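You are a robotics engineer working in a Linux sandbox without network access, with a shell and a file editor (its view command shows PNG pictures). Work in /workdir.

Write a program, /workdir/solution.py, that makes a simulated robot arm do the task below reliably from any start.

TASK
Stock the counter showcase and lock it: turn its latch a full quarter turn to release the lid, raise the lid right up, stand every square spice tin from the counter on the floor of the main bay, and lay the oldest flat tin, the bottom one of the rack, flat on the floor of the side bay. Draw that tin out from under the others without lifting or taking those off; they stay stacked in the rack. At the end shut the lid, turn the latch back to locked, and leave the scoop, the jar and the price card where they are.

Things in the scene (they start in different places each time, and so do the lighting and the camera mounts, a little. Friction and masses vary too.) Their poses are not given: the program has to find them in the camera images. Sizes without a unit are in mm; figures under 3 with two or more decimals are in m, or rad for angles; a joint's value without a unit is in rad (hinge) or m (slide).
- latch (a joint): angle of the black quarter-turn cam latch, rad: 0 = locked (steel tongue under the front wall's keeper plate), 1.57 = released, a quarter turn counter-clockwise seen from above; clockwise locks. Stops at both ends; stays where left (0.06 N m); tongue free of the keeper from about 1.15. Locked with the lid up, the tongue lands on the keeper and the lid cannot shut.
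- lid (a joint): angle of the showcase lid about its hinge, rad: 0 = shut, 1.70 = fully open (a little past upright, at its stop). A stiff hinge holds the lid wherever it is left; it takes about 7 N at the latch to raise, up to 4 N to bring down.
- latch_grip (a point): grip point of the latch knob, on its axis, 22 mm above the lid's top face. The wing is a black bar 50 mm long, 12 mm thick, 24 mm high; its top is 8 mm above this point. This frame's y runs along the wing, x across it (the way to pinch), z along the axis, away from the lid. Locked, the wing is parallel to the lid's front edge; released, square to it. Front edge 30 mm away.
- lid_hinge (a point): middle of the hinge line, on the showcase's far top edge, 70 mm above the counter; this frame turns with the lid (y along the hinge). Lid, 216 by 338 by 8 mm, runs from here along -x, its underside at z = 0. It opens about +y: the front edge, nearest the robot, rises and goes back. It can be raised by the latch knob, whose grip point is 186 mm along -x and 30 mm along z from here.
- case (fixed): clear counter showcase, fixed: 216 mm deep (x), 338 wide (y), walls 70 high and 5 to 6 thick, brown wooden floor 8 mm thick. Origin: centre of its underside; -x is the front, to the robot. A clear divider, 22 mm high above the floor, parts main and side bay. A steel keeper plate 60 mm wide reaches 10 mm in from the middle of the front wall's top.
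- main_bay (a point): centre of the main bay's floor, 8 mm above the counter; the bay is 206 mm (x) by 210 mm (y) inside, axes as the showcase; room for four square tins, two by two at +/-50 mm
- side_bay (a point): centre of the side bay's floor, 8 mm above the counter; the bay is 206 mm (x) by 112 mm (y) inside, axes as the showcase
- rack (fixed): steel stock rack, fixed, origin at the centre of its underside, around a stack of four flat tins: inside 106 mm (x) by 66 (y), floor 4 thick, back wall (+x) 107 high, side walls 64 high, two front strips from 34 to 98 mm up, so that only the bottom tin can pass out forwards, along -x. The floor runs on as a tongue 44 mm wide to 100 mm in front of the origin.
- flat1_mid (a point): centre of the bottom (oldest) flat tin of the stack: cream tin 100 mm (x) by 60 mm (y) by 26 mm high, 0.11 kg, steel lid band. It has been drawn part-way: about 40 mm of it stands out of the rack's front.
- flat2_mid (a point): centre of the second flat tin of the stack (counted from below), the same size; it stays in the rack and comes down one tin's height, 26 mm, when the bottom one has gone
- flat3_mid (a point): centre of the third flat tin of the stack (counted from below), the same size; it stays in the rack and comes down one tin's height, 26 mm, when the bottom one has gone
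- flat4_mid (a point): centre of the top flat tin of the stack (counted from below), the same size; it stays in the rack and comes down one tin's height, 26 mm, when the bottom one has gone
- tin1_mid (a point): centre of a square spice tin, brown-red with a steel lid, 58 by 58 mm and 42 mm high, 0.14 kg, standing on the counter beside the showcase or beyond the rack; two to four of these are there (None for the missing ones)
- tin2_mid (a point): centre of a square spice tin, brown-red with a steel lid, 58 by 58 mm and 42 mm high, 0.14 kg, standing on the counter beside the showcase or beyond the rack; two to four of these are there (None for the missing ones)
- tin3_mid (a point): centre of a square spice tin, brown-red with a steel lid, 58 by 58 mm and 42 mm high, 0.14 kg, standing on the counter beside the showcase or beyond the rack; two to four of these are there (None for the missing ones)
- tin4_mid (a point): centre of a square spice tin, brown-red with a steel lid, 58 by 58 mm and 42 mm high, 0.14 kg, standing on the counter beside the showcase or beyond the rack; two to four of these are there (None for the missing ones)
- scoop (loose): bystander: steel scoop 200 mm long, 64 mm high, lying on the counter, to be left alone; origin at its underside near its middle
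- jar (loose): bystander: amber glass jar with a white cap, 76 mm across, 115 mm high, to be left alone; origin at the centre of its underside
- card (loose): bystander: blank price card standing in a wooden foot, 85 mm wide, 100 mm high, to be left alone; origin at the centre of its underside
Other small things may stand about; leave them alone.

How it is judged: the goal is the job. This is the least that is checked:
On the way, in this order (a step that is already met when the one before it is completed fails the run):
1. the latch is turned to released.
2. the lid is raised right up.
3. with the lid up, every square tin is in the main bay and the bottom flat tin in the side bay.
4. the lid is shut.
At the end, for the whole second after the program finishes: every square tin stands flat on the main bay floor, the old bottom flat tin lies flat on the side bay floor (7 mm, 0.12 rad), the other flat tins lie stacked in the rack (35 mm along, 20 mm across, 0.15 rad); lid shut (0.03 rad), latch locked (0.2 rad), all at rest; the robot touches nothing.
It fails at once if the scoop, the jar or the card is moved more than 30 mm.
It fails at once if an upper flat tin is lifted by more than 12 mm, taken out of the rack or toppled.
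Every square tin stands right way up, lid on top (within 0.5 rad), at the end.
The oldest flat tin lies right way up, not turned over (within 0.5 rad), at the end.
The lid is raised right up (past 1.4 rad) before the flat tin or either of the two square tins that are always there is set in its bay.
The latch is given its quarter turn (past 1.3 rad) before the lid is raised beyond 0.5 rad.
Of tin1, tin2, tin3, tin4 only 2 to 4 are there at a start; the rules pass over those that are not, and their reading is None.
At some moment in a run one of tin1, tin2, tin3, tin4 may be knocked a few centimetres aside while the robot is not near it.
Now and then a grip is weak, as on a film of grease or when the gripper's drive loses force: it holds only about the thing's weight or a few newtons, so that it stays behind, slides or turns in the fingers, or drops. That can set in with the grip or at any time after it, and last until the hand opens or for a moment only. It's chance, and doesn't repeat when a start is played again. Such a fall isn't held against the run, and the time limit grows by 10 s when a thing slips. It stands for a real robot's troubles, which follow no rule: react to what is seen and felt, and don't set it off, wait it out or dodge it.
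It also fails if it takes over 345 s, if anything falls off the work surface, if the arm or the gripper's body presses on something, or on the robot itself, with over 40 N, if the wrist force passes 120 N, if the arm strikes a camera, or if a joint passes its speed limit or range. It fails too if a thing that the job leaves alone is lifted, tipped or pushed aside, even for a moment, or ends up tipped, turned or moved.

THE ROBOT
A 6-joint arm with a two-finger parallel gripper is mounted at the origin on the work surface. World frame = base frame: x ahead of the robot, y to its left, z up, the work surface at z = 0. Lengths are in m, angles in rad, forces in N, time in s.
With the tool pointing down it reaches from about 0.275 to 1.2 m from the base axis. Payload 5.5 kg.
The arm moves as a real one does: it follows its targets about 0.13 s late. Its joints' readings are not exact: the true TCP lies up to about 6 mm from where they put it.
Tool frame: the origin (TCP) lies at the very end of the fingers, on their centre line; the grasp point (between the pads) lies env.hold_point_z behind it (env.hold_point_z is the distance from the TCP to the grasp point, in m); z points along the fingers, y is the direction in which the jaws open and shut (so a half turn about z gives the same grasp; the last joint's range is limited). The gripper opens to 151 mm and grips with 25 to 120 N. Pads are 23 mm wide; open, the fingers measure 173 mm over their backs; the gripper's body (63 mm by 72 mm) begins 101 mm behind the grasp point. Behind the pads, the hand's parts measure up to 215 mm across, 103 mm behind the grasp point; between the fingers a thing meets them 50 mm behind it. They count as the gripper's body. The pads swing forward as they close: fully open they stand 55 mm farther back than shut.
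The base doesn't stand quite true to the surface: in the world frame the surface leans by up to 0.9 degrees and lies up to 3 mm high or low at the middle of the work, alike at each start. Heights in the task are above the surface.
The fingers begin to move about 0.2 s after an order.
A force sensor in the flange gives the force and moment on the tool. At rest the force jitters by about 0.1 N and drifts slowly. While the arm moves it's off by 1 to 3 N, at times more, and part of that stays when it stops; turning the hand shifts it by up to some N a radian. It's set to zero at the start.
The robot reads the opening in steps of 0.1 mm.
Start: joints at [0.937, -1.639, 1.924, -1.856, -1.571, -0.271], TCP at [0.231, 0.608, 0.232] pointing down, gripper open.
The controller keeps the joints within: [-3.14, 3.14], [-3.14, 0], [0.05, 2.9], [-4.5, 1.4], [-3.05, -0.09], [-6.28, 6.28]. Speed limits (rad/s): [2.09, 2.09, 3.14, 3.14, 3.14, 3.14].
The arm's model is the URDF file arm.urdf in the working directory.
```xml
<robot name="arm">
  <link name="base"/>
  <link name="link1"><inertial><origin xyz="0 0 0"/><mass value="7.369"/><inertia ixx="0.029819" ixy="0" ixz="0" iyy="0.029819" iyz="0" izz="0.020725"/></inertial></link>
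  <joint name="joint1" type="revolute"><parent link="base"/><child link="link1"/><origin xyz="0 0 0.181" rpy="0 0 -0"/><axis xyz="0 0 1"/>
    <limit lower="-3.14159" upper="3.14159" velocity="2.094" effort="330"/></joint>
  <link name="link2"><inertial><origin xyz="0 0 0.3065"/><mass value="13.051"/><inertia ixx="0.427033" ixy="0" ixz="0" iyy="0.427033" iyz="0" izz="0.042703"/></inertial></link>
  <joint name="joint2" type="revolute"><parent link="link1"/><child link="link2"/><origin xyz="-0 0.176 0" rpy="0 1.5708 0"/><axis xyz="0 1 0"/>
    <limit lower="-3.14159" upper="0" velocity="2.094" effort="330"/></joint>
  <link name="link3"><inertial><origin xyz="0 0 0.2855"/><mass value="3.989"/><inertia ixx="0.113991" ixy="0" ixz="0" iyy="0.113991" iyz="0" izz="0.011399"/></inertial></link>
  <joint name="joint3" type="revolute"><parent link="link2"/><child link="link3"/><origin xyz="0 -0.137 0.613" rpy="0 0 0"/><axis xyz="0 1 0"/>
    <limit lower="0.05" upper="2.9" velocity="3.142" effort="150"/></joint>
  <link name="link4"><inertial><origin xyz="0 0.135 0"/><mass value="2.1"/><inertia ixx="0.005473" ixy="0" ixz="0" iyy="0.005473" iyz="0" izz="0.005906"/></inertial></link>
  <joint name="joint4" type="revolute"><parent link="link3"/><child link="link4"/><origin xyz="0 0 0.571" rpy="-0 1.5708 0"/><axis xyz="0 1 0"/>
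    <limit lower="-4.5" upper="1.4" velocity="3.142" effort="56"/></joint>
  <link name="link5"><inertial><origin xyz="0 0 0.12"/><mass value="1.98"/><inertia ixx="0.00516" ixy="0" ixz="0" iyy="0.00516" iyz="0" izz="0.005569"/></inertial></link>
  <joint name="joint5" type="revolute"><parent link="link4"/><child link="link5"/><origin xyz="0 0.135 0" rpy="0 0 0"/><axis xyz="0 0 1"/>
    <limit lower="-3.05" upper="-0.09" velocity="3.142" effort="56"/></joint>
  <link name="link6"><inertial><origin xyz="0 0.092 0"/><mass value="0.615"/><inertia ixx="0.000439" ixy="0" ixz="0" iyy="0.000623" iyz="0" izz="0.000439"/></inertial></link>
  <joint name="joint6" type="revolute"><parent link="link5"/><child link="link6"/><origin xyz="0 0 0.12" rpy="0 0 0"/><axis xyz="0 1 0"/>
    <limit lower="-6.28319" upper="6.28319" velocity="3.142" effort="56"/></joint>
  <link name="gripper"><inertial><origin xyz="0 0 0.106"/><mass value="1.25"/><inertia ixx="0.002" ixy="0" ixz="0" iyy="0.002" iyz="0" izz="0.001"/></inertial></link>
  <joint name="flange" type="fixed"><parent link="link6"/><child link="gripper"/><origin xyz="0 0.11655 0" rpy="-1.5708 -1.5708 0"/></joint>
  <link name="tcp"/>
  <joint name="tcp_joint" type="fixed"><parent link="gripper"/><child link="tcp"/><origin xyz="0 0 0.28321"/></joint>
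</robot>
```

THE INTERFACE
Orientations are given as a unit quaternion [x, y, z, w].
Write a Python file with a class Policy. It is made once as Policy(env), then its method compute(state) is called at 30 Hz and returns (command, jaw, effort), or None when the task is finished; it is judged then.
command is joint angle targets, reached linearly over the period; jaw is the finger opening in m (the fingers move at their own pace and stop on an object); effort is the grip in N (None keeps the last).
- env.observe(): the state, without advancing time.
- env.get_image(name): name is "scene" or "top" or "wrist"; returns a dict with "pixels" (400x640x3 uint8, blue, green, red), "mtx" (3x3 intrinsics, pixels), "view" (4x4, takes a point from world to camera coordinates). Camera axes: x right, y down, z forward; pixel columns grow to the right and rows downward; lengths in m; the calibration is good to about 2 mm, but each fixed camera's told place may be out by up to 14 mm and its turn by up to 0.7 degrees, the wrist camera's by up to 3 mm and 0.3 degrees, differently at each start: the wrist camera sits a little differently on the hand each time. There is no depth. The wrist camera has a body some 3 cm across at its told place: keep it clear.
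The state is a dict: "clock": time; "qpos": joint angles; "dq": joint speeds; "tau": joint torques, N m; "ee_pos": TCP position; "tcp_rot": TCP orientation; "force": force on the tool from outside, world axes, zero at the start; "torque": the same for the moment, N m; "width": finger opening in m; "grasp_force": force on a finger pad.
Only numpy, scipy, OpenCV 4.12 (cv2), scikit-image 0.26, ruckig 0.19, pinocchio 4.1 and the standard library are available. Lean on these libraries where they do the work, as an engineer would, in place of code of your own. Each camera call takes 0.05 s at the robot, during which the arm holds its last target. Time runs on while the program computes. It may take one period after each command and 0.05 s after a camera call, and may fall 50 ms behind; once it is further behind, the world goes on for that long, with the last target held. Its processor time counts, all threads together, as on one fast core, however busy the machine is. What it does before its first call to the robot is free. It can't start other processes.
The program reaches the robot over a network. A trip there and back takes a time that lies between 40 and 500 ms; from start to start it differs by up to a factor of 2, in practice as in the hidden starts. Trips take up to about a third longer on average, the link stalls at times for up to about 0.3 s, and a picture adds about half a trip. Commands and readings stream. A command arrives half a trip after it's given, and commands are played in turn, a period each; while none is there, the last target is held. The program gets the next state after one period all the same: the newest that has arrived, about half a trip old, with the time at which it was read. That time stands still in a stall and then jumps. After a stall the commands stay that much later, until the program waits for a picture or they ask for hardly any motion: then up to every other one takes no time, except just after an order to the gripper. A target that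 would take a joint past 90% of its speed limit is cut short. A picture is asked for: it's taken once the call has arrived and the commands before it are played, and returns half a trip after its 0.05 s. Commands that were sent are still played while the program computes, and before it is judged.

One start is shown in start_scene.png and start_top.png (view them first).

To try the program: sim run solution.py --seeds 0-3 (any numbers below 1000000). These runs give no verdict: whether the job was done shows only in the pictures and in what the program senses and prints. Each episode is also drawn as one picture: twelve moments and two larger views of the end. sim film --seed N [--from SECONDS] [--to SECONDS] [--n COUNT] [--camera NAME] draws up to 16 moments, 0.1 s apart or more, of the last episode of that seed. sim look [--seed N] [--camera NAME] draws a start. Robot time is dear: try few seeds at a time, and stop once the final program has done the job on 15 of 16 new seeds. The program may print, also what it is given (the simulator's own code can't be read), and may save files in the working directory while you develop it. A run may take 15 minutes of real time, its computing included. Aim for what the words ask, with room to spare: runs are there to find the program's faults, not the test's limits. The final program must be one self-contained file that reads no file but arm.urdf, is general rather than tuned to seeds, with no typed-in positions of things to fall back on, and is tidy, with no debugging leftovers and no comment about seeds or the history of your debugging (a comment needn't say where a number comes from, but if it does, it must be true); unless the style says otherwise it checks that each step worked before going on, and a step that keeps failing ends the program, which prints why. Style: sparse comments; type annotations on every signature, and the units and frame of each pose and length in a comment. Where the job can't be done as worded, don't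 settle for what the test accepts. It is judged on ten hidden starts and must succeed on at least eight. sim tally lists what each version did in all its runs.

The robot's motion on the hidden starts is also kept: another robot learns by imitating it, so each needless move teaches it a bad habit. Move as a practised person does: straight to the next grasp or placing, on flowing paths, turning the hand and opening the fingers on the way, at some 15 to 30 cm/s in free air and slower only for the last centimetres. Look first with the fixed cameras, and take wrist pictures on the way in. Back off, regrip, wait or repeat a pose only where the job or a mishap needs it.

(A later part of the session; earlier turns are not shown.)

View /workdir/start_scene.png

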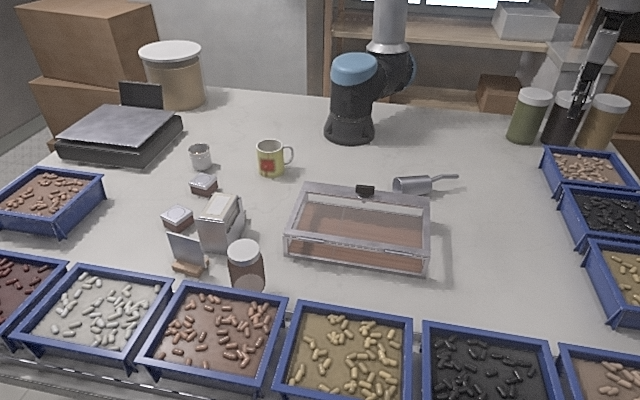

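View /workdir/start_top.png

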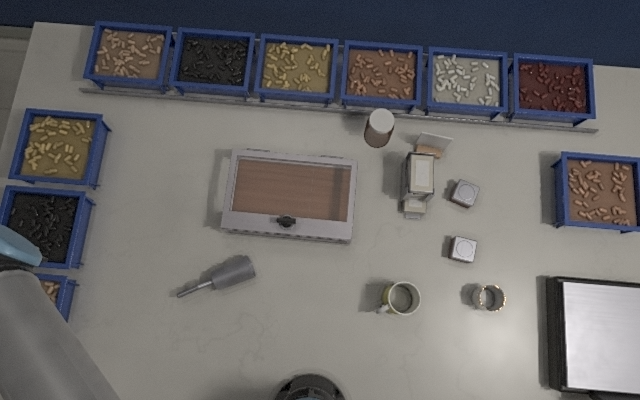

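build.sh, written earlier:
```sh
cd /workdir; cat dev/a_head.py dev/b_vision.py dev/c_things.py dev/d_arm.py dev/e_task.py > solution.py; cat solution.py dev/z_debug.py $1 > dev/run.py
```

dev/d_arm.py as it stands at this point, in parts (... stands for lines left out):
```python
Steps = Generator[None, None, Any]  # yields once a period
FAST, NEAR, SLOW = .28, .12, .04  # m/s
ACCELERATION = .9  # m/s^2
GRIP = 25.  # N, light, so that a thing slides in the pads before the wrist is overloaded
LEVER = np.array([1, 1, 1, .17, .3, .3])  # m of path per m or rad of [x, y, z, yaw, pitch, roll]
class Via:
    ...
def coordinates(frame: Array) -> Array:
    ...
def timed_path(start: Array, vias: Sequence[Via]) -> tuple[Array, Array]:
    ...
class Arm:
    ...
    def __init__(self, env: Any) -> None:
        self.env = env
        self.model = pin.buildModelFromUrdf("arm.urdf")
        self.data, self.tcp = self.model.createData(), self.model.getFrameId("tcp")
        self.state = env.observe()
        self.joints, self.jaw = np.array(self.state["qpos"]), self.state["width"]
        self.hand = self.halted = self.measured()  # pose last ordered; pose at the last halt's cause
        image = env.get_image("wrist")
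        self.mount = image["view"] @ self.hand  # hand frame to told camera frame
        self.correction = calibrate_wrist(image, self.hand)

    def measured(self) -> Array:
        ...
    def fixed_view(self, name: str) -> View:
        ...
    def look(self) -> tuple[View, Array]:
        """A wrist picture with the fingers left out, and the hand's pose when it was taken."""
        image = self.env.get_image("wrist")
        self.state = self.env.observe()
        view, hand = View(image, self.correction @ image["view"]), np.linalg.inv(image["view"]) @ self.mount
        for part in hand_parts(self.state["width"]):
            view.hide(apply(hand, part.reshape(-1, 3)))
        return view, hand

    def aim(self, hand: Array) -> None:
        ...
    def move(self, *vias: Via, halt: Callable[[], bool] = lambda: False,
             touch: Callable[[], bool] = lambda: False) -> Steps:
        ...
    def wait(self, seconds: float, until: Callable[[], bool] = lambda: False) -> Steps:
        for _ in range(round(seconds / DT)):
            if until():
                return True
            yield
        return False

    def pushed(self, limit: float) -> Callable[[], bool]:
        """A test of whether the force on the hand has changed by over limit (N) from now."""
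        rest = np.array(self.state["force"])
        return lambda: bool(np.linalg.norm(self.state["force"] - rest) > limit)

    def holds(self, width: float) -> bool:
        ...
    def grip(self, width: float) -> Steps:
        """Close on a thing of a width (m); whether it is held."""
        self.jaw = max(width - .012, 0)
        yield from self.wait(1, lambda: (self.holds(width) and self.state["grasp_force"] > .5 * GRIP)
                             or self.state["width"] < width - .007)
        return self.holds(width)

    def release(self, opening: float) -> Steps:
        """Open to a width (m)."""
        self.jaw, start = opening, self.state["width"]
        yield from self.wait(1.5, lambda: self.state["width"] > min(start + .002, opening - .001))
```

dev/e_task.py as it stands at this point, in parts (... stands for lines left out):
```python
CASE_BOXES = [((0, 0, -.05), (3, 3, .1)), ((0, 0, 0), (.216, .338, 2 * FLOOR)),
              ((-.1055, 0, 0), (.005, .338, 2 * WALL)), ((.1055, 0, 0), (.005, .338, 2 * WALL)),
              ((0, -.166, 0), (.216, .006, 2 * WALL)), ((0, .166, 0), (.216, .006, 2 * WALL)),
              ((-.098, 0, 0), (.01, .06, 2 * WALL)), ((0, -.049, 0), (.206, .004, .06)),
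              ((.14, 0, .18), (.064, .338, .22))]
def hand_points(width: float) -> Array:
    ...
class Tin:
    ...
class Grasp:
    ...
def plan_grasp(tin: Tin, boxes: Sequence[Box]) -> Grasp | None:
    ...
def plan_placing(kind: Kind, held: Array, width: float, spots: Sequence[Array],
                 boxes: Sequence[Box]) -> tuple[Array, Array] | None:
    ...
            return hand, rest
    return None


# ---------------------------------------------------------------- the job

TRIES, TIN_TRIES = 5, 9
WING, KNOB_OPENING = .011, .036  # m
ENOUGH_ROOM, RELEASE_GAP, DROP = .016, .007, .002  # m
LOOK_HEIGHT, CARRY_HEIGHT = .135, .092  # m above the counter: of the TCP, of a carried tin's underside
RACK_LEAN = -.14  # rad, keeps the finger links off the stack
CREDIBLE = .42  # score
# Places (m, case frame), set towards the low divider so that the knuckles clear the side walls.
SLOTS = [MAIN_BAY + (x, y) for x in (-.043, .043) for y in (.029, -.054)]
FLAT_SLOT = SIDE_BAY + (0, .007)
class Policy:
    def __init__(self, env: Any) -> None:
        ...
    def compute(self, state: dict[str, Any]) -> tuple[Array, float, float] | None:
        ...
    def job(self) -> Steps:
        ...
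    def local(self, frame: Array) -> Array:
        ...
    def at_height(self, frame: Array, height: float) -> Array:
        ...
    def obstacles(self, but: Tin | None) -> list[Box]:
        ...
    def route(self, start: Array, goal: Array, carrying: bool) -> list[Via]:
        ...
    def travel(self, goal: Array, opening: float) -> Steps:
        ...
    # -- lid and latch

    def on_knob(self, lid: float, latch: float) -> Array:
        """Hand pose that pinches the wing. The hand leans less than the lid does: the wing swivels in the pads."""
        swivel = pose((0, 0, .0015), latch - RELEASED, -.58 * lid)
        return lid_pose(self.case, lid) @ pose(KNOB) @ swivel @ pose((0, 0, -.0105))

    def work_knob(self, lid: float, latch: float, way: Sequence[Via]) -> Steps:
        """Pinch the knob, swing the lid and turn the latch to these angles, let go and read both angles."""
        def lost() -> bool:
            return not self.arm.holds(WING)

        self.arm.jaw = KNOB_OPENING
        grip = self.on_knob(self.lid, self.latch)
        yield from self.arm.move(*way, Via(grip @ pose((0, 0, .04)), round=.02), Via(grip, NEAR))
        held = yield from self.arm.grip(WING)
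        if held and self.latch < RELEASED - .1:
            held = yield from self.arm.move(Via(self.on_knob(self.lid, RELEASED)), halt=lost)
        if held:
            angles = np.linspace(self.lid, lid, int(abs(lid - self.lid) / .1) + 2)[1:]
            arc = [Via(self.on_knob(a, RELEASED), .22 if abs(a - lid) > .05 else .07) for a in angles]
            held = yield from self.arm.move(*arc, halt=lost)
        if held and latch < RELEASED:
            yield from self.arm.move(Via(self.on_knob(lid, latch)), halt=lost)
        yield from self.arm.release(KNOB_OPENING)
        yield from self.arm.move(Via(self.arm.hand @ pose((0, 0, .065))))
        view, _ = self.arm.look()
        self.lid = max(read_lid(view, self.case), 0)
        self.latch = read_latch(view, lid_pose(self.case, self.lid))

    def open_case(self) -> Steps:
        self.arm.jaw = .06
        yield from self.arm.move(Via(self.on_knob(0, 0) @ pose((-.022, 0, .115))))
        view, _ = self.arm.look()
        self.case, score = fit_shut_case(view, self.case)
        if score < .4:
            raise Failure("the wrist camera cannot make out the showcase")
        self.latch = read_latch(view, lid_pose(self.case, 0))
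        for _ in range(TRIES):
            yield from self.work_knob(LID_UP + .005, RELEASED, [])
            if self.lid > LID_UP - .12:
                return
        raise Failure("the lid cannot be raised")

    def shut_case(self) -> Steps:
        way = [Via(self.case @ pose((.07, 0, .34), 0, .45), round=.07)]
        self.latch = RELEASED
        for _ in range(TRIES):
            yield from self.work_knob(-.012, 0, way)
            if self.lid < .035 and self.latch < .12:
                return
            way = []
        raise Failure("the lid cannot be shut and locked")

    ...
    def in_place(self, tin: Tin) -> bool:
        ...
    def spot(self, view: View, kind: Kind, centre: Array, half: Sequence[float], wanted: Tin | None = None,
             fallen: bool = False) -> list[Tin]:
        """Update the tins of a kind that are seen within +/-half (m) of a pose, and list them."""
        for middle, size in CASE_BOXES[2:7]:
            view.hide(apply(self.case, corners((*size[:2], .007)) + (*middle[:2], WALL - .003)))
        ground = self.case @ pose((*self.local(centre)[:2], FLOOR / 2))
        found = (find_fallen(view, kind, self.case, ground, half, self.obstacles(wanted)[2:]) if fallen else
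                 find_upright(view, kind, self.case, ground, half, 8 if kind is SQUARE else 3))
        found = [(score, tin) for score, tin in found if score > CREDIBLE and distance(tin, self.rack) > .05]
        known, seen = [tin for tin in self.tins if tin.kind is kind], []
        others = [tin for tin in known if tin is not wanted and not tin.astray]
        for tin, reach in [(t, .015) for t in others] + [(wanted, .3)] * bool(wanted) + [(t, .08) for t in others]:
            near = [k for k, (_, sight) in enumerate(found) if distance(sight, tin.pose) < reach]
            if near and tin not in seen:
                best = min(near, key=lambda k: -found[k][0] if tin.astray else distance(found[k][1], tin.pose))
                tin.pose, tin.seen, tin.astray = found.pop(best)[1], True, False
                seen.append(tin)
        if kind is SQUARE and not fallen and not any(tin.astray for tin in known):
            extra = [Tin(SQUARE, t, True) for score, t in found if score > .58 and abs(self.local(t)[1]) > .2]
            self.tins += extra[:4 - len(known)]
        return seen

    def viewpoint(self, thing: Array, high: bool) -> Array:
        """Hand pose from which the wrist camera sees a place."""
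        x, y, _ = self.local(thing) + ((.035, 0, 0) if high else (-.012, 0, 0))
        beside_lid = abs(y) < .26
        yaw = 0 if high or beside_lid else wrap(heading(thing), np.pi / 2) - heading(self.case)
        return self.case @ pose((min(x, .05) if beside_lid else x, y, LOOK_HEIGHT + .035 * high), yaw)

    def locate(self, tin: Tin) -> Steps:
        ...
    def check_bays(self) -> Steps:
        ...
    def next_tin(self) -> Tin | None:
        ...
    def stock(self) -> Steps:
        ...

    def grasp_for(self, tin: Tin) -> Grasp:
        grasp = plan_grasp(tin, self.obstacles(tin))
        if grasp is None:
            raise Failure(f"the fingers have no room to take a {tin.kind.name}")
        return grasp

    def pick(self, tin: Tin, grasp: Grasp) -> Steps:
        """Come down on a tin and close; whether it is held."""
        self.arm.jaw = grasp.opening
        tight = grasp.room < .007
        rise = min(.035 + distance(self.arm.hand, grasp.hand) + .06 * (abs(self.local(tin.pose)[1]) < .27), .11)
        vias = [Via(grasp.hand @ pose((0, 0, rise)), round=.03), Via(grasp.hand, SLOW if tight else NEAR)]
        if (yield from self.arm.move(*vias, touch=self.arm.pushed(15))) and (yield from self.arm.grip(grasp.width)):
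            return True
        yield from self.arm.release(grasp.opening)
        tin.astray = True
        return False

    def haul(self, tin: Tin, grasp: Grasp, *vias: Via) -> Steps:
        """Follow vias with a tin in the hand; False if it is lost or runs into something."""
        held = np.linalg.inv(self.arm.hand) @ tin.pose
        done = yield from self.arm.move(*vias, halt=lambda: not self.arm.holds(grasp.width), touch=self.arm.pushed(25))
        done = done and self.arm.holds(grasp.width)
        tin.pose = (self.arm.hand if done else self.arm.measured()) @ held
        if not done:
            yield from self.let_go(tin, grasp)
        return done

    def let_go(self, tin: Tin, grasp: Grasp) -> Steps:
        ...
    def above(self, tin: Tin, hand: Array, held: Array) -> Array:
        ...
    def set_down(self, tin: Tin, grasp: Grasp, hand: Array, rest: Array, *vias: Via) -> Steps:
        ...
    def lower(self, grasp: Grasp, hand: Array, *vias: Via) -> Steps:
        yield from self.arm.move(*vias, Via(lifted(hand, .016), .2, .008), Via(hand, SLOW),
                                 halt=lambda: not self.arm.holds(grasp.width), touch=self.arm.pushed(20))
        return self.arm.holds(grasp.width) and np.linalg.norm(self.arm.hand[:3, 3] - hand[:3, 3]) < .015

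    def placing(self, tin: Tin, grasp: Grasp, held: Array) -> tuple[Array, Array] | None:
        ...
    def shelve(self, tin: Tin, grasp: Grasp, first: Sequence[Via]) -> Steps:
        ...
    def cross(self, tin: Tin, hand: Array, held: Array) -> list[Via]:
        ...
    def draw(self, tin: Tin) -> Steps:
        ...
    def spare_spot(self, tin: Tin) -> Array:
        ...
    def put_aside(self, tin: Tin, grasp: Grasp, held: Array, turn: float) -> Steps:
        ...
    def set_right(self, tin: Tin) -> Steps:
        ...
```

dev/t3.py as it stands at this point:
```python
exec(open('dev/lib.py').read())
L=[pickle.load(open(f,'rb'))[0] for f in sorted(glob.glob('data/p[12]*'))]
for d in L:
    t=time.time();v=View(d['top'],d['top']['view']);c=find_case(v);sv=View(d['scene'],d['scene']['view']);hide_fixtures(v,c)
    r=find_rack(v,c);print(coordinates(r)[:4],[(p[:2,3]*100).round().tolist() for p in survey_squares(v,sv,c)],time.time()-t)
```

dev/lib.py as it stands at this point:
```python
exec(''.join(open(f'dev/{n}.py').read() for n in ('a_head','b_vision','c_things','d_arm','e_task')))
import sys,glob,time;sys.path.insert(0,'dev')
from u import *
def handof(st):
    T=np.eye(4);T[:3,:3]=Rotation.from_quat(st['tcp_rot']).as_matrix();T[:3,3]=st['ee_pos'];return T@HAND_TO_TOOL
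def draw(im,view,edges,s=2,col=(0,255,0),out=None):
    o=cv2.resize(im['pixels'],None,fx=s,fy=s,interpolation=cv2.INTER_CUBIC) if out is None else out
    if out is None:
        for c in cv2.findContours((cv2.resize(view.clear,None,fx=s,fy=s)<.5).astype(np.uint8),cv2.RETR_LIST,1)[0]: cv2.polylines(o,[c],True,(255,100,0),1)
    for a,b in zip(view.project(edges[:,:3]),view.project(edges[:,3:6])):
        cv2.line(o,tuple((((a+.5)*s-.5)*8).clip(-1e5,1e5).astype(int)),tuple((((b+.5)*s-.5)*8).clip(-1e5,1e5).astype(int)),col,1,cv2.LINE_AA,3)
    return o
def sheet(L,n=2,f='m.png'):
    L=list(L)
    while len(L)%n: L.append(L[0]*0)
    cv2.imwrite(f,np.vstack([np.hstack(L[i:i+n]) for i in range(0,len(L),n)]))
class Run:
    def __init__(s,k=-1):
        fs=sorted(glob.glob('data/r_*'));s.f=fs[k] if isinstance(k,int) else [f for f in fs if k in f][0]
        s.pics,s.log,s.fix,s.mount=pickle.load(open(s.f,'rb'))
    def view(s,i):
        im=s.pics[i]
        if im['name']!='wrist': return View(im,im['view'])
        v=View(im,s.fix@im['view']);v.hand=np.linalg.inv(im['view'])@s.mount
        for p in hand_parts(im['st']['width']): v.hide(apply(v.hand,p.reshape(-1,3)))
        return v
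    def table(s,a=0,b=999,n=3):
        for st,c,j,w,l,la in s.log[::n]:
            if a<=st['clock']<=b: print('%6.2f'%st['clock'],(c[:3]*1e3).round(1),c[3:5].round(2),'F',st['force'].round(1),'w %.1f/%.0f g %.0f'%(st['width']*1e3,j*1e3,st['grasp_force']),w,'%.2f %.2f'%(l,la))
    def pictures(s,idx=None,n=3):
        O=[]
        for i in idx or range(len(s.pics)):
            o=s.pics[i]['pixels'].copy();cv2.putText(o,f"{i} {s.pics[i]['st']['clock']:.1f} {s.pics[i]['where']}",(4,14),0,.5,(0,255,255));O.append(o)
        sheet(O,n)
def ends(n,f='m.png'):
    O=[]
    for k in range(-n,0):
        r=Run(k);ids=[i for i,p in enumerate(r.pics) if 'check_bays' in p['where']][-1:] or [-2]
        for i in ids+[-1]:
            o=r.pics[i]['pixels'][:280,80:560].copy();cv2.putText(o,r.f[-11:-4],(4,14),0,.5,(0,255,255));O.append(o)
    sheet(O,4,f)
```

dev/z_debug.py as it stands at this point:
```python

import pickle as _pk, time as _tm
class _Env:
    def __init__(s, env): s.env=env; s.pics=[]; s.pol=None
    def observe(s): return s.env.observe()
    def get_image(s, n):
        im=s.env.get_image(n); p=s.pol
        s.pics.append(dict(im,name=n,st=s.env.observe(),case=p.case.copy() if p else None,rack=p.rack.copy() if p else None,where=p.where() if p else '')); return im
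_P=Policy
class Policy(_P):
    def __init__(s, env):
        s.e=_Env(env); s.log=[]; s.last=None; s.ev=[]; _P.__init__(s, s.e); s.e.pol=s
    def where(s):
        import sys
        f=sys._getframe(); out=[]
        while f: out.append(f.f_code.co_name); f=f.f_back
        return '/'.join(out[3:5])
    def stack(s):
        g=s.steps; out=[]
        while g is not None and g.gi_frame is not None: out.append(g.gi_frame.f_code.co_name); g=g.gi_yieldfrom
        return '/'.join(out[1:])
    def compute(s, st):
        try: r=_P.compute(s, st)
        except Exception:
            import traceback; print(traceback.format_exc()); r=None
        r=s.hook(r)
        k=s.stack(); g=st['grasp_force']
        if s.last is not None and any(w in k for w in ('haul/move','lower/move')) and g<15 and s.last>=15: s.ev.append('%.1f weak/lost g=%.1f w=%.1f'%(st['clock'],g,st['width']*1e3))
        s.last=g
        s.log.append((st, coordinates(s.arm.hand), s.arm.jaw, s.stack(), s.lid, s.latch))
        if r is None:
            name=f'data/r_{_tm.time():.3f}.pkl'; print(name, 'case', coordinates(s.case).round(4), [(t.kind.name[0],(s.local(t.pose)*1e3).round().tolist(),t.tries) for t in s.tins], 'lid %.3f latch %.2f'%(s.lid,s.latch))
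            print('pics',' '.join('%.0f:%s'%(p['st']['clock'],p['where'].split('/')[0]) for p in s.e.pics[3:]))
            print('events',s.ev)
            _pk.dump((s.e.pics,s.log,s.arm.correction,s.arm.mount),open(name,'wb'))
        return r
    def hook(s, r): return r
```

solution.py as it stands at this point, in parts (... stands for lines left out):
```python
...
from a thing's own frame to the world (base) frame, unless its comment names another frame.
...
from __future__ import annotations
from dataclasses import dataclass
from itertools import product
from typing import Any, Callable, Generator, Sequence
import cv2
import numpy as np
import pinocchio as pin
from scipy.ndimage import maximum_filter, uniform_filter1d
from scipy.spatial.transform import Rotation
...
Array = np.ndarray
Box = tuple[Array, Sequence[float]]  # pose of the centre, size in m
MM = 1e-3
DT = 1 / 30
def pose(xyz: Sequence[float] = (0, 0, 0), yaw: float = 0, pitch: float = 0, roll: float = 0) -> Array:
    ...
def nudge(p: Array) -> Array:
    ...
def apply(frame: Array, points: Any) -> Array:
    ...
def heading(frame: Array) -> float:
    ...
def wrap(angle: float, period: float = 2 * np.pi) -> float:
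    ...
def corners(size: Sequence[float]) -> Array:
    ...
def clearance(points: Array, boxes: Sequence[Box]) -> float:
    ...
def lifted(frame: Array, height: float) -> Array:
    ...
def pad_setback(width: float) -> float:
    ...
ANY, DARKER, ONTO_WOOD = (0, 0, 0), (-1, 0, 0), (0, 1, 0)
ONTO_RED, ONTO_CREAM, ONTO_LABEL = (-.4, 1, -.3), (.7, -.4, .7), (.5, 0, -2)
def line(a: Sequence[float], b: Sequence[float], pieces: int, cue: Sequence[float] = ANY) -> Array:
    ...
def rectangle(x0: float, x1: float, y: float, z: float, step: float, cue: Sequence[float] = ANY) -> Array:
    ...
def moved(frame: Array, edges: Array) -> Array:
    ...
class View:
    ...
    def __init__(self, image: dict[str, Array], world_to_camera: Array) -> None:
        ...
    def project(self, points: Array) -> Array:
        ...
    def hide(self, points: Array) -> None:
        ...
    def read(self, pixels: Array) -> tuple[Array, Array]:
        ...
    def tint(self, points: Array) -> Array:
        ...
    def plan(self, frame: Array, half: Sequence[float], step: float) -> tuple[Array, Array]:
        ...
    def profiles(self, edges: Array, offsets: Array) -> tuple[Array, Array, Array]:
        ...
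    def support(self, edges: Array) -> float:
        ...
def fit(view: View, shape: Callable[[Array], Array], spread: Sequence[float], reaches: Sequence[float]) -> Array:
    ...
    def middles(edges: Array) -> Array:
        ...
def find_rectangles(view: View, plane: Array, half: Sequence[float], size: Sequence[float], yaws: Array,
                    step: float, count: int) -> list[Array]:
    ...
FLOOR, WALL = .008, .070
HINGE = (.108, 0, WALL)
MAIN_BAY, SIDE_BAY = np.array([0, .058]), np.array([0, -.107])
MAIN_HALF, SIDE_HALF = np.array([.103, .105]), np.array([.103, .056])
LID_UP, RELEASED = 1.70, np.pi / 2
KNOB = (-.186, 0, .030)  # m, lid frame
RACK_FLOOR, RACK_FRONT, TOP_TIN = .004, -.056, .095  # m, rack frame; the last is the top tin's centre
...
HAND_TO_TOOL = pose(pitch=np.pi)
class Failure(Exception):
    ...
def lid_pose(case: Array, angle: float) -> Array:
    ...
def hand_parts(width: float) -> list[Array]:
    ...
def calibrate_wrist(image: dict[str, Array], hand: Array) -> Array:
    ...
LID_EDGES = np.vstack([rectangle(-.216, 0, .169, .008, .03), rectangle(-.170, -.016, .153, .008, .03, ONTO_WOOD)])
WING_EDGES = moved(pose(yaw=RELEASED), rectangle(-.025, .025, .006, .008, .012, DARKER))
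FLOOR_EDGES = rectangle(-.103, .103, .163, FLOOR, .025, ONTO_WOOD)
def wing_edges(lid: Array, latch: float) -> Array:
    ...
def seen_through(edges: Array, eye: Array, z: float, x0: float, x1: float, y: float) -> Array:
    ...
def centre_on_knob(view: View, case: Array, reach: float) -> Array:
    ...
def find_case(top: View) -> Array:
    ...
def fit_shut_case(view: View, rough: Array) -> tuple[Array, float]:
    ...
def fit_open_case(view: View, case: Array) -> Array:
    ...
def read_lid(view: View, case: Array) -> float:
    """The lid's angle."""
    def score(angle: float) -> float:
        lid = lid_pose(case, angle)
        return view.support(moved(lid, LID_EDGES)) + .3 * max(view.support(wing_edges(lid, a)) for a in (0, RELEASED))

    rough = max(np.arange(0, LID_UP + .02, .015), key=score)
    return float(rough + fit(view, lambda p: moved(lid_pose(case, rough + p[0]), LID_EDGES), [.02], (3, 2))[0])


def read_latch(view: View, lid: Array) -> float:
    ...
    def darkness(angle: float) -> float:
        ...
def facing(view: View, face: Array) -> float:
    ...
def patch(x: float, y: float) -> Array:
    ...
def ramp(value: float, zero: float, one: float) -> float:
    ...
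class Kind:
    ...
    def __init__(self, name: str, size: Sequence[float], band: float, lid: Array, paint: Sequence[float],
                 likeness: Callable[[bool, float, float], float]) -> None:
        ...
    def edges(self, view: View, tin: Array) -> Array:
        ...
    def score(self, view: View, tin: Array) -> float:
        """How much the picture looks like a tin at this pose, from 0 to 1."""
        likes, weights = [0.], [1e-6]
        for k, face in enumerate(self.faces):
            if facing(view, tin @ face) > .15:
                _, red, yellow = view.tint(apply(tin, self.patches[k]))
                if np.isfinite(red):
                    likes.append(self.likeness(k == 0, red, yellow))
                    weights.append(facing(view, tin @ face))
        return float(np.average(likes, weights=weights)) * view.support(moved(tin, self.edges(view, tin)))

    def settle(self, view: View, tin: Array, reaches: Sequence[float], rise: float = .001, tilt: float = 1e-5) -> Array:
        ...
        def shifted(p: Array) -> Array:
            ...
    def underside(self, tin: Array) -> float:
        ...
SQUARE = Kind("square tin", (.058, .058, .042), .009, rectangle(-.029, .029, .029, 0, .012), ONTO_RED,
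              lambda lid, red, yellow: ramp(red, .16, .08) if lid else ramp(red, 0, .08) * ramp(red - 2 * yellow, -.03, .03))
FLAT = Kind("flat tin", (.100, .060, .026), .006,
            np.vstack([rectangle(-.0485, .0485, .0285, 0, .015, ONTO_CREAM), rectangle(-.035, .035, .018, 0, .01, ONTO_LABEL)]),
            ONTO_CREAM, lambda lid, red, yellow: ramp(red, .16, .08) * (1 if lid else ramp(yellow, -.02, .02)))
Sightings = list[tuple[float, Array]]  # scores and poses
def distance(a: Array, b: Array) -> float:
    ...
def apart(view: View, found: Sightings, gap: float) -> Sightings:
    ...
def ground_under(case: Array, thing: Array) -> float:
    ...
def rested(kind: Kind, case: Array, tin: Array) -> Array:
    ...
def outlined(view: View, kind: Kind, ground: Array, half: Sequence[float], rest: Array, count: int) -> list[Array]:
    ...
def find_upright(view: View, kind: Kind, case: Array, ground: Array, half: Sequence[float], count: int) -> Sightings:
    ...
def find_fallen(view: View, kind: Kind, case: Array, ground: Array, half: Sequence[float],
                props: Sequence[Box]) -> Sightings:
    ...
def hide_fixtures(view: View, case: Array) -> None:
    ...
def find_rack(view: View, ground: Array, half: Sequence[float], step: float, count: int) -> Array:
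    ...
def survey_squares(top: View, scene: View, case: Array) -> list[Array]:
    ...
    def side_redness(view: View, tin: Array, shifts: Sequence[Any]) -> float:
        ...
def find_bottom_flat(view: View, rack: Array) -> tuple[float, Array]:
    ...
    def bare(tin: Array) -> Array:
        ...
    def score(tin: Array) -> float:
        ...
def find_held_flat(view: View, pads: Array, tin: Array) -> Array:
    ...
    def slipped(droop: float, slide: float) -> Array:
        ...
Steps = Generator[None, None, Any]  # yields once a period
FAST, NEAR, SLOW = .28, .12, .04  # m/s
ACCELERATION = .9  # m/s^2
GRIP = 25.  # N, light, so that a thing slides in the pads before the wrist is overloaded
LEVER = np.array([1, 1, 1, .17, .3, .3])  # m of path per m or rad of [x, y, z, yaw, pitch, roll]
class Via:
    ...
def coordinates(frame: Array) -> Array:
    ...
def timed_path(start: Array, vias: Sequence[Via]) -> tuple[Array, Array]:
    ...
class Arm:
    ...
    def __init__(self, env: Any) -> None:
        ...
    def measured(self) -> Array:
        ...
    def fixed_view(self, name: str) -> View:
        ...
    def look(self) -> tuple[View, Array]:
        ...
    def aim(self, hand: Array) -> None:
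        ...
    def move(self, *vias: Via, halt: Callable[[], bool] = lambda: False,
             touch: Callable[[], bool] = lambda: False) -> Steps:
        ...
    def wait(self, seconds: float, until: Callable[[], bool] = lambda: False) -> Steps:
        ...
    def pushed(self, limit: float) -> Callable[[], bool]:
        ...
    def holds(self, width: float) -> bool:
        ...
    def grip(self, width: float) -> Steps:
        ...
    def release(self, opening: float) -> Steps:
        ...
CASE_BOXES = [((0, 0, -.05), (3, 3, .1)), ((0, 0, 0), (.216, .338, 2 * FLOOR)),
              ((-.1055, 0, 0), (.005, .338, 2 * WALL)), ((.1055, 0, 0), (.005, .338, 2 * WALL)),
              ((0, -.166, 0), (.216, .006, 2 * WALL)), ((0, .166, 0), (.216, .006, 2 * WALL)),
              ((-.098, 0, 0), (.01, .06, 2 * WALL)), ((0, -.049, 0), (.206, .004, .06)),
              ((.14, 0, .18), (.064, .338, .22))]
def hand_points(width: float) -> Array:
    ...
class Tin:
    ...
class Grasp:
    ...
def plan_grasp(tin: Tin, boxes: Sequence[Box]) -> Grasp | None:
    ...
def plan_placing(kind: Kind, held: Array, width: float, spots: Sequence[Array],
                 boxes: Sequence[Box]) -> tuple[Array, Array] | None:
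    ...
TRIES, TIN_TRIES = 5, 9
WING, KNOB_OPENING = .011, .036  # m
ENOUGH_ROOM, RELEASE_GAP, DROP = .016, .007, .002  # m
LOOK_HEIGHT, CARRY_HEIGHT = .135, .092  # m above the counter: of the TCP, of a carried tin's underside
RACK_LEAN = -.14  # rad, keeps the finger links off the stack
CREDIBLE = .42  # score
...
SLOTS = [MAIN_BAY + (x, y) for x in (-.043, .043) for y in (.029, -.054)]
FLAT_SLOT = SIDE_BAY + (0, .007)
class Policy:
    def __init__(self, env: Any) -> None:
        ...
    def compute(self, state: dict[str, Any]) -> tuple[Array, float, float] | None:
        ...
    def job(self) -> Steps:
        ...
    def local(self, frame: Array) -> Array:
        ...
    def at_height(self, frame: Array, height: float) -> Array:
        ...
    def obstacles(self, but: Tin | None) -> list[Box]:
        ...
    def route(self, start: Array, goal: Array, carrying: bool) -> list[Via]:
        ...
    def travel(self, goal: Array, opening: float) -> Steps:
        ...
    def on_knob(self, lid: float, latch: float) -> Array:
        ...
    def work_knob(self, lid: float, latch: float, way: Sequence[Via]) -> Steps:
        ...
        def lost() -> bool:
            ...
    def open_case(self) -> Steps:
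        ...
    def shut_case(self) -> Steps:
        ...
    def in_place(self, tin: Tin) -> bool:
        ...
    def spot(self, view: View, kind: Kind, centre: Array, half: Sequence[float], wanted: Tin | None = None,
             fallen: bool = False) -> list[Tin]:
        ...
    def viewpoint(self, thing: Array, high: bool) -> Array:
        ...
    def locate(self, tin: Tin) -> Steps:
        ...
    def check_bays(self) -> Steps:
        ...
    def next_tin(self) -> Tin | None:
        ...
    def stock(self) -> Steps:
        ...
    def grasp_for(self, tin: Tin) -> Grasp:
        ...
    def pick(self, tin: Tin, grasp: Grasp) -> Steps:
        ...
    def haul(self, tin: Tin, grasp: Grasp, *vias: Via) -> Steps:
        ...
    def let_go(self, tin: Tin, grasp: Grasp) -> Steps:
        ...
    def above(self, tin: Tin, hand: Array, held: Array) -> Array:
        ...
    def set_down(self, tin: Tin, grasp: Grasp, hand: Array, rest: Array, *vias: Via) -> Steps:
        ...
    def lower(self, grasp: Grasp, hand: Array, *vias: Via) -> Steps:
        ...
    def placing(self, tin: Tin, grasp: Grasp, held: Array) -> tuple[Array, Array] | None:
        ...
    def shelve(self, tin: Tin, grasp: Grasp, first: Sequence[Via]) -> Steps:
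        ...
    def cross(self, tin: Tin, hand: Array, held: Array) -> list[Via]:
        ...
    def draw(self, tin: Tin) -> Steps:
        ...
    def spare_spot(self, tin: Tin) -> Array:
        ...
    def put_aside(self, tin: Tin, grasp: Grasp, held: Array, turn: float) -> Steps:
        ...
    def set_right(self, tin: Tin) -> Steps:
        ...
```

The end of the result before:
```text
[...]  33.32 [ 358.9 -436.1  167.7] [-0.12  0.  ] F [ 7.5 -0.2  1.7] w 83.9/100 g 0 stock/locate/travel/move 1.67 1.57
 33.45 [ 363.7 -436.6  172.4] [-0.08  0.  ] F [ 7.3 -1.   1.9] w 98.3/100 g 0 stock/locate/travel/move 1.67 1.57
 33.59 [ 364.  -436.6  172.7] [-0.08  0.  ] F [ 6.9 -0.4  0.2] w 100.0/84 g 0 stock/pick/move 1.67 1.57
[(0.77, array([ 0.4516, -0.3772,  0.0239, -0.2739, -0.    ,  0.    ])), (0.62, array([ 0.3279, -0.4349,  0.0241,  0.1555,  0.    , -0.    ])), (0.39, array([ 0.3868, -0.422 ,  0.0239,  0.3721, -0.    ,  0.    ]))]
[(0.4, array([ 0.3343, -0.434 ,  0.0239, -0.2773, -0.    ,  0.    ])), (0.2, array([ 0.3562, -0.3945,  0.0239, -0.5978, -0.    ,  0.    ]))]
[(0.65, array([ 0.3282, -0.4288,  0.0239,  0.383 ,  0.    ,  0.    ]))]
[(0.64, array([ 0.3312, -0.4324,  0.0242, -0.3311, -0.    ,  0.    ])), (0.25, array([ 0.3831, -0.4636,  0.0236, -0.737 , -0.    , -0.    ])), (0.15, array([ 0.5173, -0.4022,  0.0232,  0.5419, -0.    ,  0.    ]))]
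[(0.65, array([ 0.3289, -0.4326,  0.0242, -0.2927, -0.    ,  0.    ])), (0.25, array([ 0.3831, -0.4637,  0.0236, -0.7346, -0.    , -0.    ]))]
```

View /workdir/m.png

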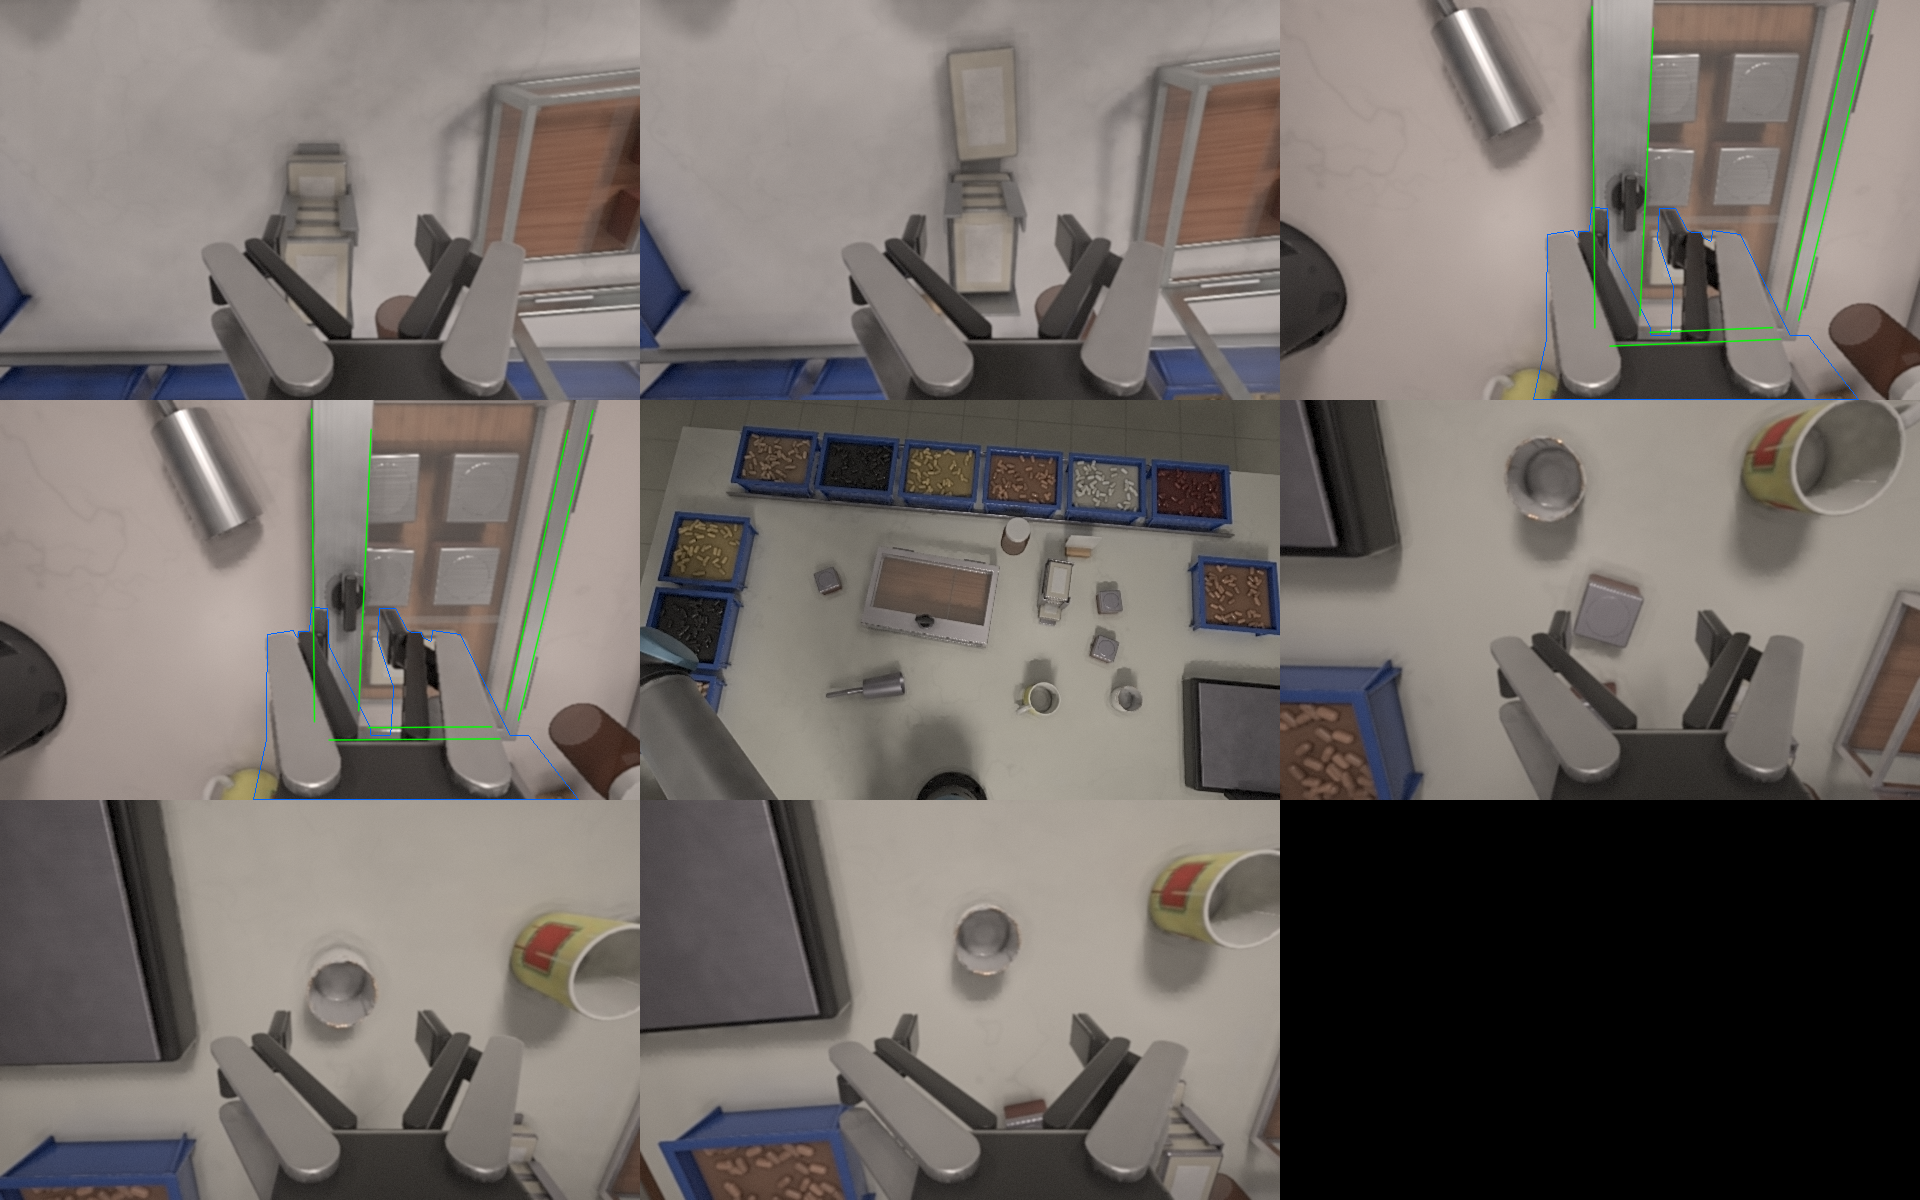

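```bash
cd /workdir; cat > dev/ed.py <<'E'
def ed(f,*pairs):
    p=f'/workdir/dev/{f}.py';s=open(p).read()
    for a,b in zip(pairs[::2],pairs[1::2]):
        assert s.count(a)==1,(s.count(a),a)
        s=s.replace(a,b)
    open(p,'w').write(s)
E
python3 - <<'E'
exec(open('dev/ed.py').read())
ed('c_things','''        return float(np.average(likes, weights=weights)) * view.support''','''        if self is SQUARE and len(likes) == 2:  # one face alone must be plain, or the inside of a cup would pass
            colour, clear = view.read(view.project(apply(tin, shown)))
            low, high = np.percentile(colour[clear, 0], (10, 85))
            likes[1] *= ramp(high / low, 1.4, 1.2)
        return float(np.average(likes, weights=weights)) * view.support''',
'''                    weights.append(facing(view, tin @ face))
''','''                    weights.append(facing(view, tin @ face))
                    shown = self.patches[k]
''',
'''    return float(rough + fit(view, lambda p: moved(lid_pose(case, rough + p[0]), LID_EDGES), [.02], (3, 2))[0])''',
'''    p = fit(view, lambda p: moved(lid_pose(case @ pose((p[1], p[2], 0)), rough + p[0]), LID_EDGES), (.02, .001, .001), (3, 2))
    return max(float(rough + p[0]), 0)''')
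ed('d_arm','''        self.state = self.env.observe()
        view,''','''        self.state = self.env.observe()
        self.free_force = np.array(self.state["force"])
        view,''',
'''        image = env.get_image("wrist")
''','''        self.free_force = np.zeros(3)  # N, world: the reading at the last look, when nothing touched the hand
        image = env.get_image("wrist")
''')
s=open('dev/d_arm.py').read();a=s.index('    def pushed');b=s.index('    def release')
s=s[:a]+'''    def push(self) -> Array:
        """Force (N, world) of a contact on the hand."""
        return self.state["force"] - self.free_force

    def holds(self, width: float, slack: float = .003) -> bool:
        """Whether a thing of a width (m) is between the pads; a firm grip may stand wider by slack (m)."""
        firm = self.state["grasp_force"] > GRIP / 2
        return self.state["grasp_force"] > 0 and -.004 < self.state["width"] - width < (slack if firm else .002)

    def grip(self, width: float, slack: float = .003) -> Steps:
        """Close on a thing of a width (m); whether it is held."""
        self.jaw = max(width - .012, 0)
        yield from self.wait(1, lambda: (self.holds(width, slack) and self.state["grasp_force"] > GRIP / 2)
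                             or self.state["width"] < width - .007)
        return self.holds(width, slack)

'''+s[b:];open('dev/d_arm.py','w').write(s)
s=open('dev/e_task.py').read();a=s.index('    def work_knob');b=s.index('    def open_case')
s=s[:a]+'''    def work_knob(self, raising: bool, way: Sequence[Via]) -> Steps:
        """By the knob, release and raise the lid, or shut and lock it; then let go and read both angles.

        Returns whether the knob stayed in the fingers, and a lid that was to be shut was felt to seat.
        """
        def lost() -> bool:
            return not self.arm.holds(WING, KNOB_SLACK)

        self.arm.jaw = KNOB_OPENING
        grip, end = self.on_knob(self.lid, self.latch), LID_UP if raising else .004
        yield from self.arm.move(*way, Via(grip @ pose((0, 0, .04)), round=.02), Via(grip, NEAR))
        sound = yield from self.arm.grip(WING, KNOB_SLACK)
        if sound and self.latch < RELEASED - .1:
            sound = yield from self.arm.move(Via(self.on_knob(self.lid, RELEASED)), halt=lost)
        if sound:
            angles = np.linspace(self.lid, end, int(abs(end - self.lid) / .1) + 2)[1:]
            arc = [Via(self.on_knob(a, RELEASED), .22 if abs(a - end) > .05 else .09) for a in angles]
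            sound = yield from self.arm.move(*arc, halt=lost)
        if sound and not raising:
            yield from self.arm.move(Via(lifted(self.arm.hand, -.014), .007), touch=lambda: self.arm.push()[2] > 9 or lost())
            sound = not lost() and self.arm.hand[2, 3] > self.on_knob(end, RELEASED)[2, 3] - .0135
            if sound:
                locked = self.on_knob(0, 0)
                locked[2, 3] = self.arm.hand[2, 3]
                sound = yield from self.arm.move(Via(locked), halt=lost)
        yield from self.arm.release(KNOB_OPENING)
        yield from self.arm.move(Via(self.arm.hand @ pose((0, 0, .07))))
        view, _ = self.arm.look()
        self.lid = read_lid(view, self.case)
        self.latch = read_latch(view, lid_pose(self.case, self.lid))
        return sound

'''+s[b:];open('dev/e_task.py','w').write(s)
ed('e_task','self.work_knob(LID_UP + .005, RELEASED, [])','self.work_knob(True, [])',
'''            yield from self.work_knob(-.012, 0, way)
            if self.lid < .035 and self.latch < .12:''','''            sound = yield from self.work_knob(False, way)
            if self.lid < (.1 if sound else .015) and self.latch < .12:''',
'WING, KNOB_OPENING = .011, .036','WING, KNOB_SLACK, KNOB_OPENING = .011, .007, .036',
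'touch=self.arm.pushed(15))','touch=self.bumped)',
'''        done = yield from self.arm.move(*vias, halt=lambda: not self.arm.holds(grasp.width), touch=self.arm.pushed(25))''',
'''        done = yield from self.arm.move(*vias, halt=lambda: not self.arm.holds(grasp.width),
                                        touch=lambda: np.hypot(*self.arm.push()[:2]) > 45)''',
'touch=self.arm.pushed(20))','touch=self.bumped)',
'''    def pick(self''','''    def bumped(self) -> bool:
        return bool(np.linalg.norm(self.arm.push() * (.5, .5, 1)) > 15)

    def pick(self''',
'''if score > .58 and abs(self.local(t)[1]) > .2]''','''if score > .6 and abs(self.local(t)[1]) > .2
                     and max(facing(view, t @ side) for side in SQUARE.faces[1:5]) > .2]''',
'((.035, 0, 0) if high else (-.012, 0, 0))','((.015, 0, 0) if high else (-.012, 0, 0))')
ed('e_task','''        if (yield from self.arm.move(*vias, touch=self.bumped)) and''','''        if (yield from self.arm.move(*vias, touch=self.bumped)) and''')
E
cat > dev/t6.py <<'E'
exec(open('dev/lib.py').read());np.set_printoptions(precision=3)
for k in range(1,len(glob.glob('data/r_*'))):
    r=Run(k);print(r.f)
    for i,p in enumerate(r.pics):
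        w=p['where'].split('/')[0]
        if w in('locate','check_bays','stock_squares'):
            v=r.view(i);c=p['case'];f=find_upright(v,SQUARE,c,pose((*v.hand[:2,3]-(.03,0),0)),(.13,.15),10)
            print('  ',i,w,[(round(s,2),(t[:2,3]*100).round().tolist()) for s,t in f if s>.3])
        if w=='work_knob': v=r.view(i);print('   lid',read_lid(v,p['case']))
E
python3 dev/t6.py
cat > dev/h_drop.py <<'E'

DROPS=eval(open('dev/drops.txt').read())
def _hook(s,r):
    if r is None: return r
    k=s.stack(); y=s.local(s.arm.hand)[1]; t=s.arm.state['clock']
    d=s.__dict__.setdefault('dd',dict(i=0,until=-1,y=y))
    if d['i']<len(DROPS) and t>d['until']+3 and ('haul/move' in k or 'lower/move' in k):
        kind,yy=DROPS[d['i']]; flat=s.arm.state['width']>.0584
        if (kind=='f')==flat and (d['y']-yy)*(y-yy)<0:
            d['i']+=1; d['until']=t+.4; d['w']=s.arm.state['width']+.002; s.ev.append('%.1f INJECT %s %.2f'%(t,kind,yy))
    d['y']=y
    return (r[0],d['w'],r[2]) if t<d['until'] else r
Policy.hook=_hook
E
echo "[('s',.235),('s',-.30),('s',-.22),('f',-.24)]" > dev/drops.txt; sh dev/build.sh dev/h_drop.py; sim run dev/run.py --seeds 4-5
```

```text
data/r_1799221150.198.pkl
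   5 stock_squares [(0.71, [58.0, 42.0])]
   6 stock_squares []
   7 stock_squares [(0.75, [46.0, -38.0]), (0.38, [34.0, -48.0]), (0.36, [31.0, -24.0])]
   8 stock_squares [(0.75, [59.0, 18.0])]
   9 stock_squares [(0.7, [60.0, -37.0]), (0.34, [55.0, -22.0])]
   10 stock_squares []
data/r_1799221611.037.pkl
   lid 1.678343996029399
   5 locate [(0.78, [46.0, 42.0])]
   7 locate [(0.75, [46.0, -37.0]), (0.31, [43.0, -41.0])]
   11 check_bays [(0.9, [48.0, 10.0]), (0.85, [48.0, 19.0]), (0.72, [54.0, 0.0]), (0.4, [46.0, 25.0])]
   lid 0
data/r_1799221645.048.pkl
   lid 1.6694745031188836
   5 locate [(0.34, [46.0, 41.0])]
   7 locate [(0.75, [56.0, 40.0])]
   9 locate [(0.64, [46.0, -37.0]), (0.6, [33.0, -43.0]), (0.43, [36.0, -47.0]), (0.33, [31.0, -22.0])]
   11 locate [(0.74, [58.0, -36.0]), (0.4, [54.0, -23.0])]
   16 check_bays [(0.88, [49.0, 13.0]), (0.77, [54.0, 26.0]), (0.74, [48.0, 21.0]), (0.69, [56.0, 3.0]), (0.67, [58.0, 13.0])]
   lid 0.010596615490437375
data/r_1799221647.040.pkl
   lid 1.6701662886750726
   5 locate [(0.78, [58.0, 41.0])]
   7 locate [(0.77, [45.0, -38.0]), (0.35, [30.0, -23.0])]
   9 locate [(0.43, [33.0, -44.0])]
   10 locate [(0.41, [36.0, -44.0])]
   11 locate [(0.4, [36.0, -44.0])]
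   12 locate [(0.4, [37.0, -44.0])]
   13 locate [(0.4, [36.0, -44.0])]
   14 locate [(0.4, [37.0, -44.0])]
   15 locate [(0.4, [37.0, -43.0])]
   16 locate [(0.41, [37.0, -43.0])]
   17 locate [(0.42, [37.0, -43.0])]
   18 locate [(0.41, [37.0, -43.0])]
data/r_1799221675.879.pkl
   lid 1.6865613825739483
   5 locate [(0.71, [46.0, 42.0])]
   7 locate [(0.71, [58.0, 41.0])]
   9 locate [(0.74, [45.0, -36.0]), (0.31, [32.0, -23.0])]
   11 locate [(0.75, [58.0, -39.0])]
   15 check_bays [(0.9, [49.0, 11.0]), (0.78, [49.0, 19.0]), (0.65, [57.0, 11.0]), (0.55, [58.0, 19.0])]
   lid 0.010278129376166428
   lid 0.011901937950877576
   lid 0.01878900745645671
   lid 0.011994316149319405
   lid 0.020596689686866624
seed 4: ran (121.46 s, 4.98 s of it while the program computed)
  peaks (forces smoothed over 0.04 s; joint_speed as a share of its limit): {'wrist_N': 41.37, 'joint_speed': 0.53}
  printed:
    Done: the showcase is stocked and locked.
    data/r_1799221936.692.pkl case [ 0.5518  0.1097  0.0041 -0.0817  0.0039  0.003 ] [('s', [-43.0, 87.0, 29.0], 5), ('s', [42.0, 87.0, 29.0], 5), ('s', [-40.0, 5.0, 29.0], 2), ('f', [-0.0, -98.0, 22.0], 2)] lid 0.000 latch 0.00
    pics 3:open_case 10:work_knob 12:locate 16:locate 18:locate 19:locate 25:locate 32:locate 40:locate 44:shelve 48:locate 53:locate 58:shelve 62:locate 67:locate 77:locate 82:locate 89:locate 93:shelve 97:draw 100:shelve 102:locate 106:shelve 112:check_bays 120:work_knob
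    events ['14.6 INJECT s 0.23', '14.8 weak/lost g=10.0 w=57.9', '50.8 INJECT s -0.30', '51.1 weak/lost g=10.5 w=57.8', '65.2 INJECT s -0.22', '65.5 weak/lost g=0.0 w=58.8', '84.8 weak/lost g=13.9 w=57.8', '100.5 INJECT f -0.24', '100.8 weak/lost g=13.6 w=59.5']
seed 5: ran (158.8 s, 6.53 s of it while the program computed)
  peaks (forces smoothed over 0.04 s; joint_speed as a share of its limit): {'wrist_N': 59.18, 'joint_speed': 0.52}
  printed:
    Done: the showcase is stocked and locked.
    data/r_1799222001.796.pkl case [ 0.5465  0.1218  0.0025 -0.0414 -0.0007  0.0015] [('s', [-43.0, 87.0, 29.0], 7), ('s', [43.0, 87.0, 29.0], 6), ('s', [41.0, 5.0, 29.0], 1), ('s', [-43.0, 5.0, 29.0], 1), ('f', [-0.0, -98.0, 22.0], 5)] lid 0.032 latch 0.00
    pics 3:open_case 10:work_knob 12:locate 17:locate 21:locate 25:locate 31:locate 39:locate 46:locate 50:shelve 53:locate 57:shelve 61:locate 66:locate 67:locate 72:locate 80:locate 87:locate 94:locate 98:shelve 103:locate 108:shelve 111:draw 115:shelve 117:locate 126:locate 133:locate 141:locate 144:shelve 149:check_bays 157:work_knob
    events ['14.5 INJECT s 0.23', '14.9 weak/lost g=0.0 w=59.1', '63.7 INJECT s -0.30', '64.0 weak/lost g=0.0 w=59.1', '70.0 INJECT s -0.22', '70.3 weak/lost g=0.0 w=59.1', '115.3 INJECT f -0.24', '115.6 weak/lost g=12.9 w=59.7', '136.6 weak/lost g=12.5 w=99.8']
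seed 4 drawn, picture: /workdir/pics/film_22_4.png
seed 5 drawn, picture: /workdir/pics/film_22_5.png
2 run
```

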